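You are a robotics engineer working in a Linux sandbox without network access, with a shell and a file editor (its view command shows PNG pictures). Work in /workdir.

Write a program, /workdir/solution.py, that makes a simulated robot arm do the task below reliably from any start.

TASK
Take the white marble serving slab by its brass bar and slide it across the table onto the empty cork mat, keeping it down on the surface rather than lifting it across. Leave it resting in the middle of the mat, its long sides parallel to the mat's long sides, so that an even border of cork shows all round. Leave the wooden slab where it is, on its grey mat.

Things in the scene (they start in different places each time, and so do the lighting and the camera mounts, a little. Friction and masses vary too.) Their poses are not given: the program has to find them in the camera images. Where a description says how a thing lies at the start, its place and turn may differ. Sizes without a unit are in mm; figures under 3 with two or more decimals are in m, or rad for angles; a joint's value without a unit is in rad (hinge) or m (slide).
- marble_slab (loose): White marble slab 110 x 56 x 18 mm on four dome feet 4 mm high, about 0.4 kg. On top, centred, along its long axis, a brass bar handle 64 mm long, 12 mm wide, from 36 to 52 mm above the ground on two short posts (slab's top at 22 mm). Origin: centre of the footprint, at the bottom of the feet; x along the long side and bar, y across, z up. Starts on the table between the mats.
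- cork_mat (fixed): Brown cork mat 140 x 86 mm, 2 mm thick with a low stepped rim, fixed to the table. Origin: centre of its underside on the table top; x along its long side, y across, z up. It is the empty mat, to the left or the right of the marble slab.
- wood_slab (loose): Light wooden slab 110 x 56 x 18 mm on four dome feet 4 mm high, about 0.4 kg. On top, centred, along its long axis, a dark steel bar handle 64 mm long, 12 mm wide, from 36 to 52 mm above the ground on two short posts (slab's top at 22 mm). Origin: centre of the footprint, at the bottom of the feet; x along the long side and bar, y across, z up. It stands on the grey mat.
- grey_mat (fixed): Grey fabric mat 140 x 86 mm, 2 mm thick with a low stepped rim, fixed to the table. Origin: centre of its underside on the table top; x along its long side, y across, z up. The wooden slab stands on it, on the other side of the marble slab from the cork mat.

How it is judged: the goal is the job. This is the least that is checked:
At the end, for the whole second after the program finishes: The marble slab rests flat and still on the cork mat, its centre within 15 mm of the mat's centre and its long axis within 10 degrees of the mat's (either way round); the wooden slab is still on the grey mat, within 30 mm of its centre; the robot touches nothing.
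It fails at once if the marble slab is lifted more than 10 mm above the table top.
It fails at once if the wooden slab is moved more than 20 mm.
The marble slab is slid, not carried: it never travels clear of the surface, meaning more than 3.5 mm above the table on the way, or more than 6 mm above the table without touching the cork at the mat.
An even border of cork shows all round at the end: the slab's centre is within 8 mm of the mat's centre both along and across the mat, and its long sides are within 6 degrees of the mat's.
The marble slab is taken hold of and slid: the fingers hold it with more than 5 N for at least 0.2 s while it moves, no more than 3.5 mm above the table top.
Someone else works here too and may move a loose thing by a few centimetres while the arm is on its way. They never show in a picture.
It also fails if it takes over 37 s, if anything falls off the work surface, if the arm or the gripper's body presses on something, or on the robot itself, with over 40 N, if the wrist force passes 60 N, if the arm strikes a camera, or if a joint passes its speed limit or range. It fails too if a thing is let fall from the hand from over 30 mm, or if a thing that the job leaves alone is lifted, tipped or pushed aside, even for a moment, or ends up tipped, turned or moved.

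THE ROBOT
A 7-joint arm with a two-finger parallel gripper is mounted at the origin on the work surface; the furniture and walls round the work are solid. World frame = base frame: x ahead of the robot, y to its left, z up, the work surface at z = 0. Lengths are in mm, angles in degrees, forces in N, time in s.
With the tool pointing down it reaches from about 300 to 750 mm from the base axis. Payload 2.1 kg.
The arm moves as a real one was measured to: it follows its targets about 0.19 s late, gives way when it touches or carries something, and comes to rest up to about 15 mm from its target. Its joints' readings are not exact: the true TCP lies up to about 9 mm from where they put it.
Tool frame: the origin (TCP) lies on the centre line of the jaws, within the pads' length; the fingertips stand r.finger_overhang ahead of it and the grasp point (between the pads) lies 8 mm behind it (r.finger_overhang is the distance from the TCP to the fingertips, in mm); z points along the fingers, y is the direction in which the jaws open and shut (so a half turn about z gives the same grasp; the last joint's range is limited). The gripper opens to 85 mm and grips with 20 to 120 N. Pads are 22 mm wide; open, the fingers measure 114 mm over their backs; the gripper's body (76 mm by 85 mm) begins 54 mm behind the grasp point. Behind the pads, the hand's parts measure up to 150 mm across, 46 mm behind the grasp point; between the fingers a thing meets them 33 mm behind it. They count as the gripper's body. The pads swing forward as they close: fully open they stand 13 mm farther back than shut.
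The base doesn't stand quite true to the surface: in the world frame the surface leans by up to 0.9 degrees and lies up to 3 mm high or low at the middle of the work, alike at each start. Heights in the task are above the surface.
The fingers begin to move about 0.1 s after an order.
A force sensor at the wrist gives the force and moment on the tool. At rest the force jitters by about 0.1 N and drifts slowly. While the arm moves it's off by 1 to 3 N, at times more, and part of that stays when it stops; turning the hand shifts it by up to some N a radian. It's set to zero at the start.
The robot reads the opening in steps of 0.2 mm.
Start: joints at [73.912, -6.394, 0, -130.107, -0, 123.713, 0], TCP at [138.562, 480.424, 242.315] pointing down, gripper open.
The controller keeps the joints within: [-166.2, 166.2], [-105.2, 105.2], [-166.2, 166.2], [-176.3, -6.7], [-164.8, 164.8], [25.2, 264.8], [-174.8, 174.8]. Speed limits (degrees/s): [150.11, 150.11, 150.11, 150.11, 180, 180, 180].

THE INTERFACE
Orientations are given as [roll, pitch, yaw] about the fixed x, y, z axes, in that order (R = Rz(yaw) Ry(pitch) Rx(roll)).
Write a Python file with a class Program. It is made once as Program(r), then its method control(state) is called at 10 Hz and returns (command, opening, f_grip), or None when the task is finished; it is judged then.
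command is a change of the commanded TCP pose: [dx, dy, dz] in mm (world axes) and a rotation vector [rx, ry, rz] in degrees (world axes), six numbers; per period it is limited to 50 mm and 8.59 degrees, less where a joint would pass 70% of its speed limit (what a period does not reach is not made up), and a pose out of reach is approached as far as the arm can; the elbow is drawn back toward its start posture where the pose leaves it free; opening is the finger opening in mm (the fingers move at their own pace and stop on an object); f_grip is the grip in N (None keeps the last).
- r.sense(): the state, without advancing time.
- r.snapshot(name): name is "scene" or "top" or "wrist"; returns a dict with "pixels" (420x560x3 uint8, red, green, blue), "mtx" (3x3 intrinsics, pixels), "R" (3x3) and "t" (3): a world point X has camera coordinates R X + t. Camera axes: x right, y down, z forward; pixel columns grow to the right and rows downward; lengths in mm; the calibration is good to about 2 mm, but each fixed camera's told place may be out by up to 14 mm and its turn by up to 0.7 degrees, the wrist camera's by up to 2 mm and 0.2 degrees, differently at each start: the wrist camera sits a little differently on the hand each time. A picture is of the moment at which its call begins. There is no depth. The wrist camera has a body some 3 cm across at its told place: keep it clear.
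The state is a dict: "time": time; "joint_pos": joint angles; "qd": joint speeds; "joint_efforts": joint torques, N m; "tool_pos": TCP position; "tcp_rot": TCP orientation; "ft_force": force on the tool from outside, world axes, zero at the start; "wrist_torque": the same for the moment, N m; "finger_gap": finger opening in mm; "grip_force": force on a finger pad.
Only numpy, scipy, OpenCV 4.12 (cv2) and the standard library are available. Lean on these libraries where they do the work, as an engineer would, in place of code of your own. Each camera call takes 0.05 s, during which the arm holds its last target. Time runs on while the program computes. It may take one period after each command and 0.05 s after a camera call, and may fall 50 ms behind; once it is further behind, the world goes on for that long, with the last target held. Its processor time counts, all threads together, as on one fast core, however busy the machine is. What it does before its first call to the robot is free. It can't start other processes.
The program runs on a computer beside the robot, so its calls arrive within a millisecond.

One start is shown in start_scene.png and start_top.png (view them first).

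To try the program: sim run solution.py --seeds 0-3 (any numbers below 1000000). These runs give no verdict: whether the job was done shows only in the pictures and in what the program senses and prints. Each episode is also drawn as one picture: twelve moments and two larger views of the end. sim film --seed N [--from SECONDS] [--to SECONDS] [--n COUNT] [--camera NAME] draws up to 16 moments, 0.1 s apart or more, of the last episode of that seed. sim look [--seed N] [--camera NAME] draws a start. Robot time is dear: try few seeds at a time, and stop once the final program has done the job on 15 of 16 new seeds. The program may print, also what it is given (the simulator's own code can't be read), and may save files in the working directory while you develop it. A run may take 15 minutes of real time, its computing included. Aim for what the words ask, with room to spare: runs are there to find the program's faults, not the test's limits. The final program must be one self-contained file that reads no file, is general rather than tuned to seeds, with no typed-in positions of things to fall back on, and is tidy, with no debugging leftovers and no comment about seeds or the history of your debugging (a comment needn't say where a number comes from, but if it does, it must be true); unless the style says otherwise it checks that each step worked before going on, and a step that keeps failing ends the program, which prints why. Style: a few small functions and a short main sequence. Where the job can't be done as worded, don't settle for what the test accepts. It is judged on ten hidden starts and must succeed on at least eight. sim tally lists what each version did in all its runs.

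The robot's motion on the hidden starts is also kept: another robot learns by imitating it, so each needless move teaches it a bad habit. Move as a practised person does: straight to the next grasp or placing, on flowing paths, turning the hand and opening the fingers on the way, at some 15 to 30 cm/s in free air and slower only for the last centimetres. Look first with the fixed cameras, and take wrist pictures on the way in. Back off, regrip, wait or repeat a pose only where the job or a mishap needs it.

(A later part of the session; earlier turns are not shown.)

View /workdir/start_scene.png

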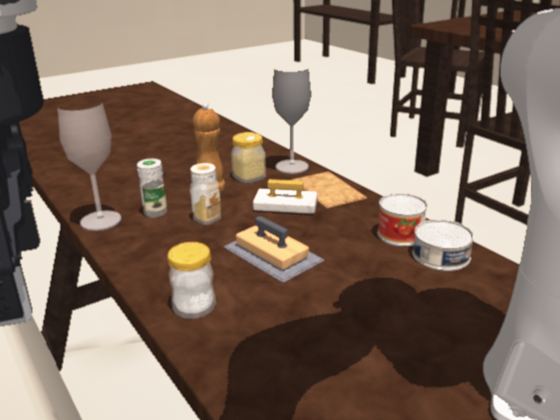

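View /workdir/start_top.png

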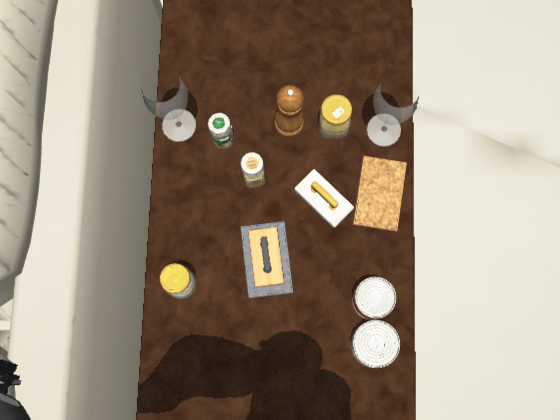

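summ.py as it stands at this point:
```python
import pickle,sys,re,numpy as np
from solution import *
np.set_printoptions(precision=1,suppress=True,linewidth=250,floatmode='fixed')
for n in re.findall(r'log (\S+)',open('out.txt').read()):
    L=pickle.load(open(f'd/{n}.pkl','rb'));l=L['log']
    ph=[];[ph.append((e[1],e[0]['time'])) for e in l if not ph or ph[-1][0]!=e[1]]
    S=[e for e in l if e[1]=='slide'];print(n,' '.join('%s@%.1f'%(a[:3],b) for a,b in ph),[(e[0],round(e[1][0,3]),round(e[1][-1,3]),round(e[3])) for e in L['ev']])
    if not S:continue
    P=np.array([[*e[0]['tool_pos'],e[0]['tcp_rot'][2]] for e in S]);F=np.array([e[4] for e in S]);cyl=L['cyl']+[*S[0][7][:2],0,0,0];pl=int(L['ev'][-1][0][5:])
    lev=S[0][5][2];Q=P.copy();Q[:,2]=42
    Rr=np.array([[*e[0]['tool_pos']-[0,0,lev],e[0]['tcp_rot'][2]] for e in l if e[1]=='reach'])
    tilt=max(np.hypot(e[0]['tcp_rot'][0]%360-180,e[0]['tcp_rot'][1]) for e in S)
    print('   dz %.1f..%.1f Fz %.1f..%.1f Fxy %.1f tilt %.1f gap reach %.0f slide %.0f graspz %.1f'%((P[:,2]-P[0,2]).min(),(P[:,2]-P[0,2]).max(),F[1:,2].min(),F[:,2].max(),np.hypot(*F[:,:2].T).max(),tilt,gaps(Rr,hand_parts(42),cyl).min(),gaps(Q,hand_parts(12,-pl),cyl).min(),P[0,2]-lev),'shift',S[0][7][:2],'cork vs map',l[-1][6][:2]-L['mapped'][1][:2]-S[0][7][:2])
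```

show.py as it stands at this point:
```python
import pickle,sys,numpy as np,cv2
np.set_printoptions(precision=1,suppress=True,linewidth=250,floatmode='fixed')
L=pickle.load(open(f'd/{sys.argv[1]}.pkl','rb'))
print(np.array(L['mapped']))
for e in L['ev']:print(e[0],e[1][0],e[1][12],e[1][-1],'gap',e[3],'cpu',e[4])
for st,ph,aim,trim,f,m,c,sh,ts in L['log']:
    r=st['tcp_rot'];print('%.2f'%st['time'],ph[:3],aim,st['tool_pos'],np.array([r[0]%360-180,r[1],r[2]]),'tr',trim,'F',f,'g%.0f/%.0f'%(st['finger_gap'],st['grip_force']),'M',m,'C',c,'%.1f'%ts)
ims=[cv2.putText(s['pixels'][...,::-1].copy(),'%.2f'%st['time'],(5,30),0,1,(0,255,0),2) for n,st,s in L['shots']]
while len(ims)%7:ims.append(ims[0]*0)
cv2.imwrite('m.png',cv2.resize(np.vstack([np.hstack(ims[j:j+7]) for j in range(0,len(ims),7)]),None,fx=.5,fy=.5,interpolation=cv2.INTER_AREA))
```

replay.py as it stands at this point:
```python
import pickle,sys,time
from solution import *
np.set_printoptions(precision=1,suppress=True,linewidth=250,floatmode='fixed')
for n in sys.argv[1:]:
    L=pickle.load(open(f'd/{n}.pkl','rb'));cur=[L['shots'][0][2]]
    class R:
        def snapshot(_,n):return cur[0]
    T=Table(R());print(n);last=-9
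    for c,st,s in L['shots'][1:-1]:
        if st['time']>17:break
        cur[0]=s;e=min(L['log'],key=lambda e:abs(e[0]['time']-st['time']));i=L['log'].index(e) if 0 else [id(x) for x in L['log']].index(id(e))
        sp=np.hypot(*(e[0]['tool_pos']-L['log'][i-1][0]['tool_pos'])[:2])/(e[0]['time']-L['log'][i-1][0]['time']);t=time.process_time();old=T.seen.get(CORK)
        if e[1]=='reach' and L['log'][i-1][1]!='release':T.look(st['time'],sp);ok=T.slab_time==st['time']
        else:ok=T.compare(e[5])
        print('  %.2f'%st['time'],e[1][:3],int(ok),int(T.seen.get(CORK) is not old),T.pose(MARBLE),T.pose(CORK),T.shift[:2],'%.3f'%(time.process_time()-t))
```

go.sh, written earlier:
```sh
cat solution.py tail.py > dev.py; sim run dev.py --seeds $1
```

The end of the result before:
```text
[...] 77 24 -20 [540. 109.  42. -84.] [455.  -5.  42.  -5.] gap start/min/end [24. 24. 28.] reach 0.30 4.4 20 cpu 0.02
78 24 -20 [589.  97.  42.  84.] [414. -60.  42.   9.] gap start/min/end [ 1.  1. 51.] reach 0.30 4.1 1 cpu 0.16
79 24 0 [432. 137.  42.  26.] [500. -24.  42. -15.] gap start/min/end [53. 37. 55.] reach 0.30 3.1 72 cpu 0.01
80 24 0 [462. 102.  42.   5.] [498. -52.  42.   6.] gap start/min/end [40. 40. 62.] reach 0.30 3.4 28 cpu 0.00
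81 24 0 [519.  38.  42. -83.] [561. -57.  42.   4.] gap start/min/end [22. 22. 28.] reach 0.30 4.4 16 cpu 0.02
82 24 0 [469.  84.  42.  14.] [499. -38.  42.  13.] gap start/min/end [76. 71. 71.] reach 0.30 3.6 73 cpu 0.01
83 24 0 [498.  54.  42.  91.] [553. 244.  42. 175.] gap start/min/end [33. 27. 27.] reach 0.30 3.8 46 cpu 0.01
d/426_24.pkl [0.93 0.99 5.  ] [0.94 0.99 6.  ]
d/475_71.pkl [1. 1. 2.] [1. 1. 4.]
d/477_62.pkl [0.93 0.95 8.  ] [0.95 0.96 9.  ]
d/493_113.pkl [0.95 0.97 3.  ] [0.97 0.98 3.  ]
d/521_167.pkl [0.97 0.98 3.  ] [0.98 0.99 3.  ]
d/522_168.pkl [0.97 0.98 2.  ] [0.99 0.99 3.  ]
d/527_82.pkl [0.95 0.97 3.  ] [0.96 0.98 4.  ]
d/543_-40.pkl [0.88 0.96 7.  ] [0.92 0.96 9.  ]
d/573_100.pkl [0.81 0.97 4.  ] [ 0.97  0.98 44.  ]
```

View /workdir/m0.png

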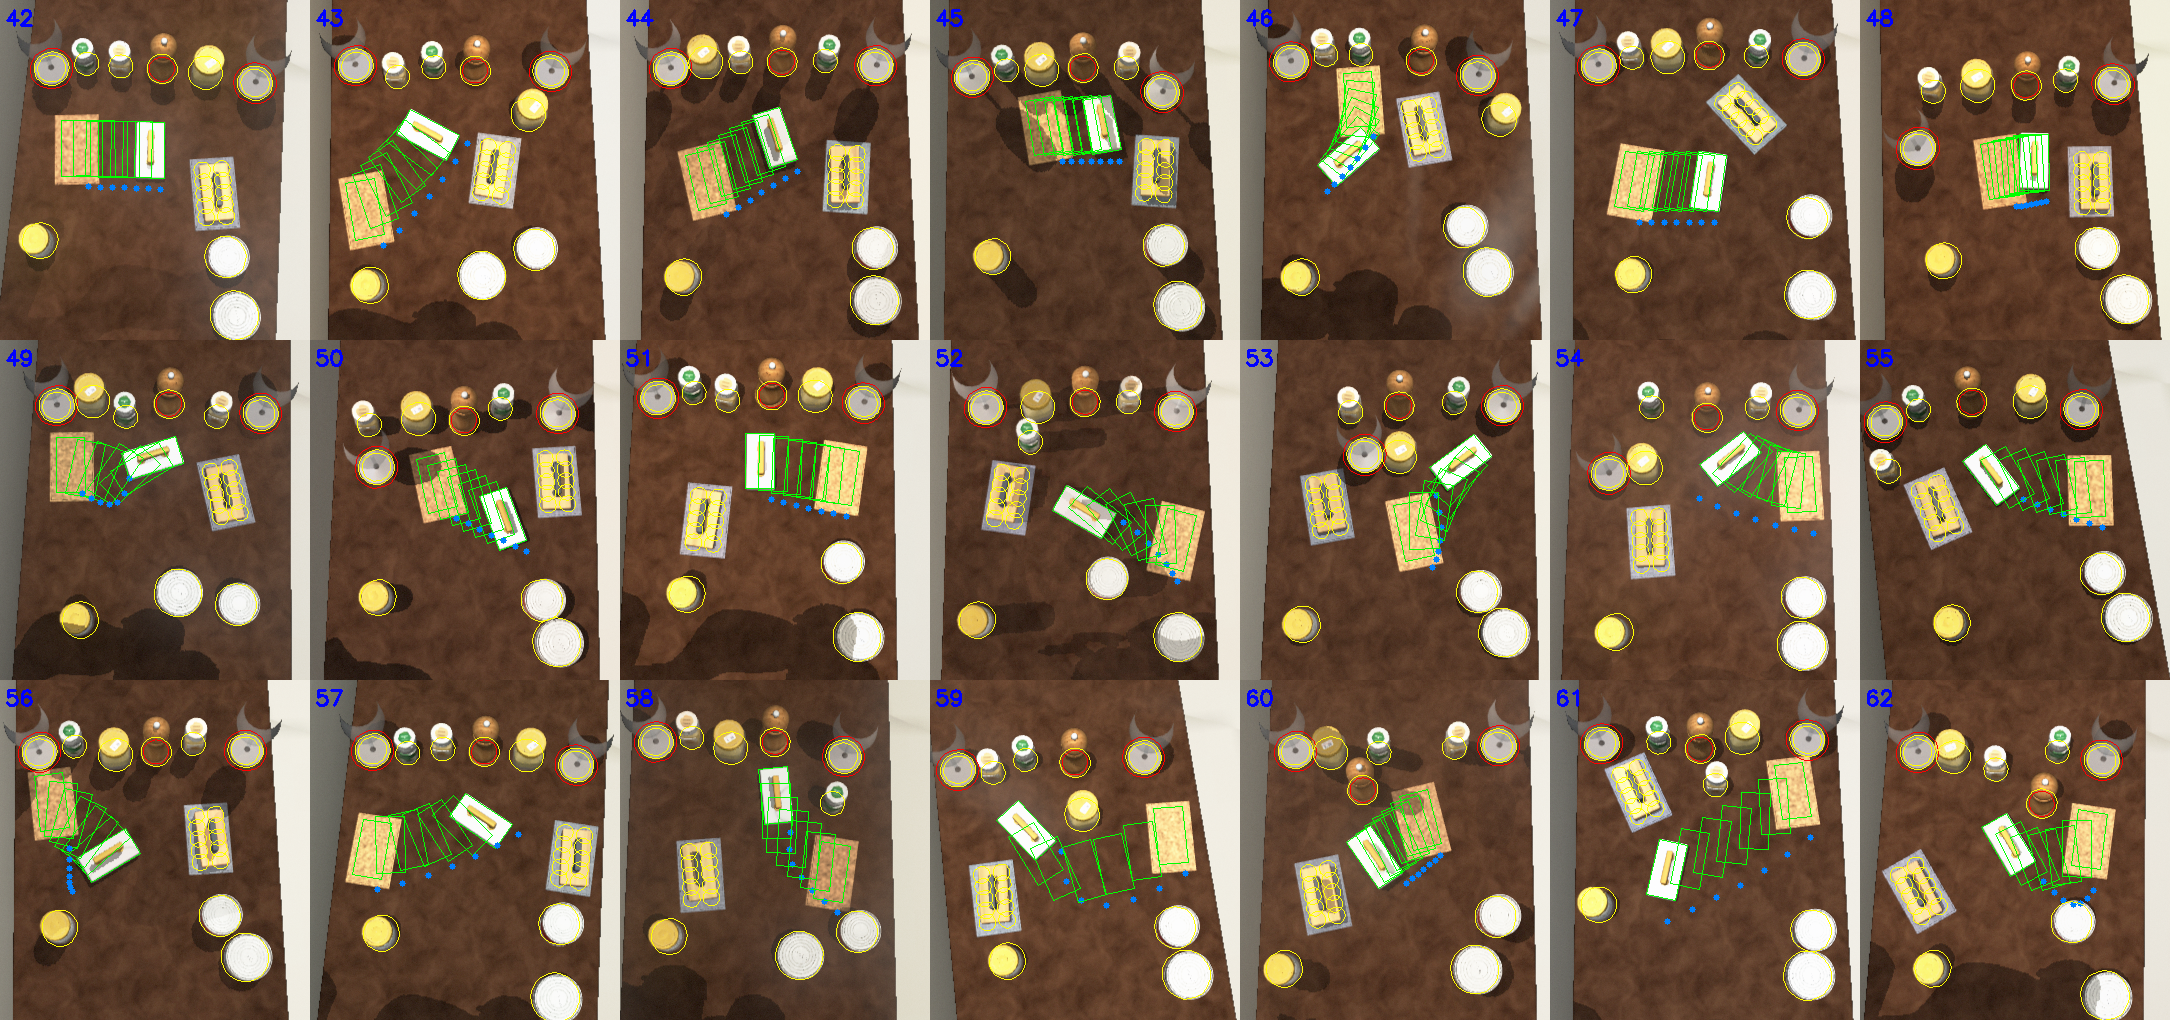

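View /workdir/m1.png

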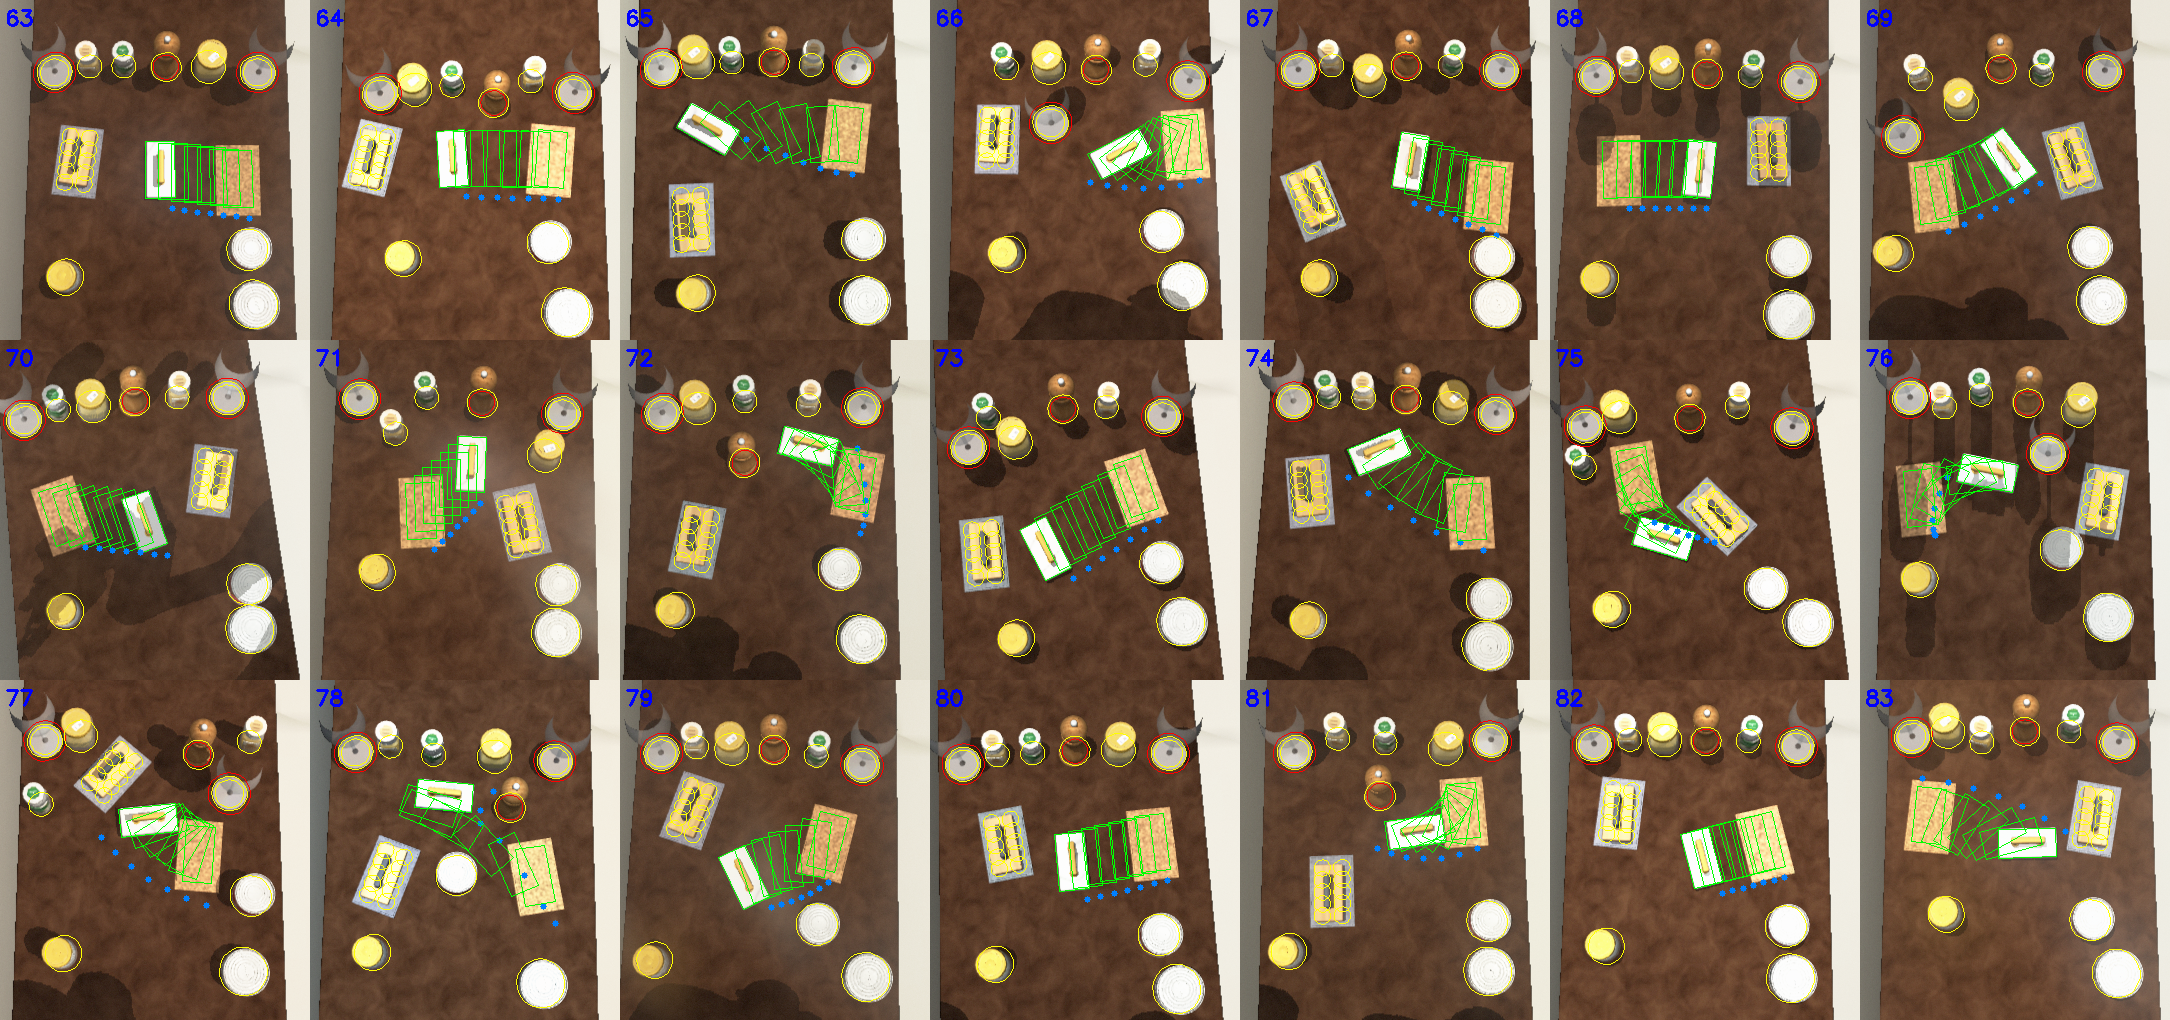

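```bash
cd /workdir; sh go.sh 78,61,59,76 | tee out.txt; python3 summ.py; sim tally | tail -2
```

```text
seed 78: ran (11.89 s, 0.84 s of it while the program computed)
  peaks (forces smoothed over 0.04 s; joint_speed as a share of its limit): {'wrist_N': 8.47, 'joint_speed': 0.25}; upsets: ['marble_slab was moved 18 mm at 2.8 s']
  printed:
    Done: 1.4 mm and 0.2 degrees off the mat's middle.
    log 607_102
seed 61: ran (9.82 s, 0.52 s of it while the program computed)
  peaks (forces smoothed over 0.04 s; joint_speed as a share of its limit): {'wrist_N': 14.03, 'joint_speed': 0.22}; upsets: ['marble_slab was moved 24 mm at 2.2 s']
  printed:
    Done: 2.0 mm and 0.5 degrees off the mat's middle.
    log 426_143
seed 59: ran (10.89 s, 0.64 s of it while the program computed)
  peaks (forces smoothed over 0.04 s; joint_speed as a share of its limit): {'wrist_N': 10.52, 'joint_speed': 0.28}; upsets: ['marble_slab was moved 15 mm at 2.9 s']
  printed:
    Done: 2.1 mm and 0.2 degrees off the mat's middle.
    log 533_145
seed 76: ran (11.97 s, 0.53 s of it while the program computed)
  peaks (forces smoothed over 0.04 s; joint_speed as a share of its limit): {'wrist_N': 8.67, 'joint_speed': 0.3}; upsets: ['marble_slab was moved 20 mm at 3.4 s']
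  printed:
    Done: 3.6 mm and 0.6 degrees off the mat's middle.
    log 528_141
seed 59 drawn, picture: /workdir/pics/film_16_59.png
seed 61 drawn, picture: /workdir/pics/film_16_61.png
seed 76 drawn, picture: /workdir/pics/film_16_76.png
seed 78 drawn, picture: /workdir/pics/film_16_78.png
4 run
607_102 rea@0.0 gri@5.1 sli@5.5 rel@9.4 -@10.5 [('plan -20', 85, 10, 0), ('plan 20', 85, 10, 6), ('plan 20', 85, 10, 6)]
   dz -0.0..2.2 Fz 1.1..5.3 Fxy 8.6 tilt 1.4 gap reach 6 slide 2 graspz 41.4 shift [-12.8  -7.8] cork vs map [-1.3  2.2]
426_143 rea@0.0 gri@3.5 sli@3.9 rel@7.3 -@8.4 [('plan -20', -14, 5, 7), ('plan -20', -13, 5, 7)]
   dz -2.3..0.1 Fz -2.1..6.3 Fxy 9.2 tilt 0.8 gap reach 23 slide 4 graspz 40.2 shift [0.0 0.0] cork vs map [ 3.9 -0.9]
533_145 rea@0.0 gri@4.2 sli@4.7 rel@8.4 -@9.5 [('plan 0', 36, -4, 16), ('plan 20', 1, -4, -23), ('plan 20', 36, -4, 16)]
   dz -0.3..1.1 Fz -1.8..6.9 Fxy 11.4 tilt 1.2 gap reach 24 slide 12 graspz 40.8 shift [10.4  3.8] cork vs map [-3.5  0.6]
528_141 rea@0.0 gri@5.4 sli@5.8 rel@9.5 -@10.6 [('plan 0', -101, 7, 26), ('plan 0', -101, 7, 34)]
   dz -0.0..3.1 Fz 0.8..7.3 Fxy 7.0 tilt 0.9 gap reach 38 slide 35 graspz 41.7 shift [  5.3 -26.4] cork vs map [-0.9  5.2]
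version 6, dev.py: 4 runs, on seeds 59,61,76,78; peak wrist force 14 N, highest fall 0 mm, largest shift of a thing to be left alone 0 mm
The program as it stands hasn't run.
```

```bash
cd /workdir; python3 show.py 528_141 | grep -E 'sli|rel|^[0-9.]* -' | tail -32|cut -c1-215; python3 replay.py 533_145 | head -14; python3 - <<'E'
import pickle,cv2,numpy as np
o=[]
for n in('533_145','426_143'):
    L=pickle.load(open(f'd/{n}.pkl','rb'));o+=[cv2.putText(s['pixels'][...,::-1].copy(),'%.2f'%st['time'],(5,30),0,1,(0,255,0),2) for n,st,s in L['shots'][1:9]]
cv2.imwrite('m.png',cv2.resize(np.vstack([np.hstack(o[j:j+4]) for j in range(0,16,4)]),None,fx=.8,fy=.8))
E
```

View /workdir/m.png

```text
7.03 sli [512.4 190.6  41.2 -42.6] [521.8 173.9  42.7] [  0.6   0.1 -59.2] tr [-7.7 -3.5  0.3  0.2  0.8  0.6] F [ 4.2 -2.0  3.5] g11/62 M [544.5 126.8  -0.6  78.8] C [485.3 244.3   0.0   6.6] 5.3
7.12 sli [509.5 196.4  41.2 -37.3] [519.9 179.1  42.8] [  0.6   0.0 -53.9] tr [-8.2 -3.6  0.3  0.1  1.0  0.6] F [ 4.5 -2.6  3.5] g11/62 M [544.5 126.8  -0.6  78.8] C [485.3 244.3   0.0   6.6] 5.3
7.22 sli [506.6 202.1  41.2 -32.0] [518.1 184.9  43.1] [  0.6  -0.1 -48.6] tr [-9.0 -3.9  0.4  0.0  1.1  0.6] F [ 4.4 -2.4  4.8] g11/62 M [544.5 126.8  -0.6  78.8] C [485.3 244.3   0.0   6.6] 5.3
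7.33 sli [500.2 212.1  41.2 -24.0] [516.0 191.4  43.5] [  0.6  -0.2 -43.1] tr [-10.2  -4.5   0.5  -0.1   1.3   0.6] F [ 6.2 -2.2  4.1] g11/62 M [516.7 190.2   1.7 -43.0] C [480.5 248.0   2.1   7.0] 5.3
7.47 sli [496.0 218.7  41.2 -18.7] [511.1 201.9  43.7] [  0.6  -0.2 -35.8] tr [-11.3  -5.2   0.6  -0.2   1.5   0.6] F [ 5.9 -2.0  4.6] g11/62 M [516.7 190.2   1.7 -43.0] C [480.5 248.0   2.1   7.0] 5.3
7.58 sli [491.0 227.7  41.2 -11.1] [506.7 208.6  43.8] [  0.6  -0.2 -30.4] tr [-12.1  -6.0   0.8  -0.4   1.6   0.6] F [ 4.6 -1.3  4.8] g11/62 M [507.6 207.5   2.0 -30.3] C [480.8 248.6   2.5   7.2] 5.3
7.72 sli [488.2 232.9  41.2  -6.7] [498.2 218.9  43.8] [  0.5  -0.0 -22.6] tr [-12.4  -6.6   0.8  -0.5   1.7   0.6] F [ 4.5 -1.3  4.1] g11/62 M [507.6 207.5   2.0 -30.3] C [480.8 248.6   2.5   7.2] 5.3
7.83 sli [485.1 239.6  41.2  -1.3] [493.6 224.7  43.9] [  0.4  -0.0 -17.3] tr [-12.4  -7.1   0.9  -0.6   1.8   0.7] F [ 3.2 -1.6  3.9] g11/62 M [494.6 223.9   2.0 -17.1] C [481.5 249.5   2.6   7.2] 5.3
7.97 sli [483.5 243.1  41.2   1.5] [489.0 232.6  44.0] [  0.4  -0.1 -10.2] tr [-12.3  -7.5   0.9  -0.8   1.8   0.7] F [ 4.6 -0.4  3.5] g11/62 M [494.6 223.9   2.0 -17.1] C [481.5 249.5   2.6   7.2] 5.3
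8.07 sli [481.9 247.2  41.2   4.6] [487.0 236.4  44.1] [ 0.4 -0.1 -6.1] tr [-12.2  -7.7   0.9  -0.9   1.8   0.7] F [ 4.8 -0.5  3.5] g11/62 M [488.2 235.7   1.8  -6.0] C [482.2 249.9   2.5   7.1] 5.3
8.22 sli [481.3 249.0  41.2   6.0] [483.0 241.8  44.1] [ 0.3  0.1 -1.1] tr [-11.8  -7.8   0.9  -1.0   1.8   0.8] F [3.9 0.2 3.5] g11/61 M [488.2 235.7   1.8  -6.0] C [482.2 249.9   2.5   7.1] 5.3
8.32 sli [481.0 250.3  41.2   6.8] [481.2 244.4  44.1] [0.2 0.2 1.6] tr [-11.1  -7.7   0.7  -1.0   1.7   0.9] F [3.8 0.6 2.0] g11/61 M [482.3 243.9   1.7   1.7] C [482.6 250.1   2.6   6.9] 5.3
8.47 sli [481.2 250.5  41.2   6.8] [479.3 247.0  44.0] [0.2 0.3 4.4] tr [-10.3  -7.4   0.6  -1.1   1.6   1.2] F [ 3.3 -0.3  2.6] g11/61 M [482.3 243.9   1.7   1.7] C [482.6 250.1   2.6   6.9] 5.3
8.57 sli [481.5 250.6  41.2   6.8] [479.0 247.8  44.2] [0.1 0.3 5.6] tr [-9.6 -6.8  0.3 -1.1  1.5  1.4] F [2.7 0.0 0.8] g11/61 M [480.2 247.4   1.6   5.6] C [482.9 250.3   2.5   6.8] 5.3
8.72 sli [481.6 250.7  41.2   6.8] [478.5 248.7  44.1] [0.1 0.4 6.5] tr [-8.7 -6.3  0.0 -1.1  1.4  1.4] F [2.1 0.2 1.2] g11/61 M [480.2 247.4   1.6   5.6] C [482.9 250.3   2.5   6.8] 5.3
8.82 sli [481.8 250.7  41.2   6.7] [478.7 248.7  44.1] [0.0 0.5 6.8] tr [-7.8 -5.7 -0.1 -1.1  1.2  1.4] F [0.4 0.5 2.4] g11/61 M [479.8 248.3   1.3   6.9] C [483.0 250.3   2.5   6.6] 5.3
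8.97 sli [481.8 250.7  41.2   6.6] [478.8 248.8  44.1] [-0.1  0.5  7.0] tr [-6.9 -5.1 -0.2 -1.0  1.1  1.3] F [0.0 0.4 2.7] g11/61 M [479.8 248.3   1.3   6.9] C [483.0 250.3   2.5   6.6] 5.3
9.07 sli [481.9 250.7  41.2   6.6] [478.9 248.9  44.0] [-0.2  0.5  7.0] tr [-6.0 -4.5  0.0 -0.9  0.9  1.2] F [-1.4 -0.0  5.4] g11/62 M [480.1 248.4   1.2   7.1] C [483.2 250.3   2.5   6.7] 5.3
9.22 sli [482.0 250.7  41.2   6.6] [479.0 249.0  44.0] [-0.4  0.4  7.1] tr [-5.1 -3.9  0.3 -0.8  0.8  1.1] F [-1.9  0.0  6.2] g11/62 M [480.1 248.4   1.2   7.1] C [483.2 250.3   2.5   6.7] 5.3
9.32 sli [482.1 250.8  41.2   6.7] [479.1 249.0  44.0] [-0.5  0.4  7.2] tr [-4.2 -3.4  0.8 -0.6  0.7  0.9] F [-3.2 -0.5  7.3] g11/62 M [480.1 248.4   1.1   7.0] C [483.2 250.2   2.7   6.6] 5.3
9.47 rel [479.2 249.1  44.0   7.2] [479.2 249.1  44.0] [-0.6  0.4  7.2] tr [ 0.0  0.0  0.0 -0.4  0.6  0.9] F [-3.7 -0.6  7.8] g11/62 M [480.1 248.4   1.1   7.0] C [483.2 250.2   2.7   6.6] 5.3
9.57 rel [479.2 249.1  44.0   7.2] [479.2 249.2  44.0] [-0.6  0.4  7.1] tr [-0.0 -0.0  0.0 -0.3  0.6  0.9] F [-4.0 -0.8  8.3] g11/62 M [480.1 248.4   1.1   7.0] C [483.2 250.2   2.7   6.6] 5.3
9.68 rel [479.2 249.1  47.6   7.2] [479.3 248.7  43.6] [-0.7  0.4  7.4] tr [-0.0  0.1  0.1 -0.1  0.5  0.9] F [0.0 0.5 0.5] g24/0 M [480.1 248.4   1.1   7.0] C [483.2 250.2   2.7   6.6] 5.3
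9.78 rel [479.2 249.1  56.9   7.2] [479.5 248.0  43.5] [-0.6  0.5  7.5] tr [-0.1  0.4  0.2  0.1  0.4  0.8] F [0.3 0.5 0.7] g32/0 M [480.1 248.4   1.1   7.0] C [483.2 250.2   2.7   6.6] 5.3
9.88 rel [479.2 249.1  69.6   7.2] [479.5 247.7  43.4] [-0.5  0.5  7.6] tr [-0.2  0.7  0.2  0.2  0.3  0.7] F [0.1 0.8 0.6] g32/0 M [480.1 248.4   1.1   7.0] C [483.2 250.2   2.7   6.6] 5.3
9.97 rel [479.2 249.1  83.4   7.2] [479.8 248.2  44.3] [-0.3  0.5  7.6] tr [-0.3  1.0  0.3  0.3  0.1  0.6] F [ 0.0  0.7 -0.0] g32/0 M [480.1 248.4   1.1   7.0] C [483.2 250.2   2.7   6.6] 5.3
10.07 rel [479.2 249.1  96.1   7.2] [481.7 249.8  49.3] [0.0 0.1 7.5] tr [-0.9  0.8  0.6  0.3  0.1  0.5] F [-0.4  0.8 -0.0] g32/0 M [480.1 248.4   1.1   7.0] C [483.2 250.2   2.7   6.6] 5.3
10.18 rel [479.2 249.1 105.4   7.2] [483.6 250.9  59.3] [ 0.3 -0.2  7.4] tr [-2.0  0.4  0.9  0.2  0.2  0.5] F [-0.3 -0.6 -1.0] g32/0 M [480.1 248.4   1.1   7.0] C [483.2 250.2   2.7   6.6] 5.3
10.28 rel [479.2 249.1 109.0   7.2] [484.5 251.3  72.9] [ 0.3 -0.4  7.4] tr [-3.4 -0.2  1.6  0.2  0.3  0.4] F [-0.5  1.5 -1.0] g32/0 M [480.1 248.4   1.1   7.0] C [483.2 250.2   2.7   6.6] 5.3
10.38 rel [479.2 249.1 109.0   7.2] [484.6 251.4  87.5] [ 0.2 -0.6  7.3] tr [-4.7 -0.8  2.8  0.1  0.4  0.4] F [0.3 0.3 0.5] g32/0 M [480.1 248.4   1.1   7.0] C [483.2 250.2   2.7   6.6] 5.3
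10.47 rel [479.2 249.1 109.0   7.2] [484.2 251.3  99.6] [ 0.1 -0.7  7.3] tr [-6.0 -1.3  4.2  0.0  0.6  0.4] F [0.5 0.4 0.7] g32/0 M [480.1 248.4   1.1   7.0] C [483.2 250.2   2.7   6.6] 5.3
10.57 - [479.2 249.1 109.0   7.2] [483.4 251.2 106.7] [ 0.0 -0.7  7.2] tr [-6.0 -1.3  4.2  0.0  0.6  0.4] F [-0.1  1.0  1.3] g32/0 M [481.3 247.7   1.3   7.2] C [484.4 249.5   3.0   6.6] 5.3
533_145
  1.93 rea 1 0 [431.7 246.8  -0.1   0.9] [ 499.3 -126.9    0.0   -4.0] [15.8  7.8] 0.034
  2.24 rea 1 0 [550.7 151.8  -2.6  35.8] [ 499.7 -127.7    0.0   -4.0] [16.3  7.0] 0.029
  2.49 rea 1 0 [550.2 151.0  -3.2  35.9] [ 499.5 -128.1    0.0   -4.0] [16.0  6.5] 0.028
  2.74 rea 1 0 [548.3 150.7  -3.5  36.0] [ 498.9 -128.6    0.0   -4.0] [15.4  6.0] 0.026
  2.99 rea 1 0 [542.6 135.3  -3.5  36.1] [ 497.9 -129.3    0.0   -4.0] [14.5  5.3] 0.028
  3.24 rea 1 0 [540.6 134.9  -2.8  36.2] [ 496.3 -130.4    0.0   -4.0] [12.8  4.3] 0.027
  3.49 rea 1 0 [539.4 135.4  -3.0  36.3] [ 493.8 -130.8    0.0   -4.0] [10.4  3.8] 0.027
  3.74 rea 1 0 [539.0 135.9  -2.5  36.2] [ 493.8 -130.8    0.0   -4.0] [10.4  3.8] 0.021
  3.99 rea 1 0 [538.4 136.0  -1.8  36.1] [ 493.8 -130.8    0.0   -4.0] [10.4  3.8] 0.021
  4.24 gri 1 0 [538.3 136.5  -1.7  36.3] [ 493.8 -130.8    0.0   -4.0] [10.4  3.8] 0.011
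  6.99 sli 1 1 [451.3 -43.9  -2.5   0.9] [ 491.7 -127.9    1.7   -3.3] [10.4  3.8] 0.014
  7.24 sli 1 1 [467.2 -64.9  -3.2  -0.6] [ 491.6 -128.9    0.6   -3.0] [10.4  3.8] 0.014
  7.49 sli 1 1 [477.9 -90.5  -2.0  -1.2] [ 491.0 -130.5    0.0   -3.1] [10.4  3.8] 0.013
```

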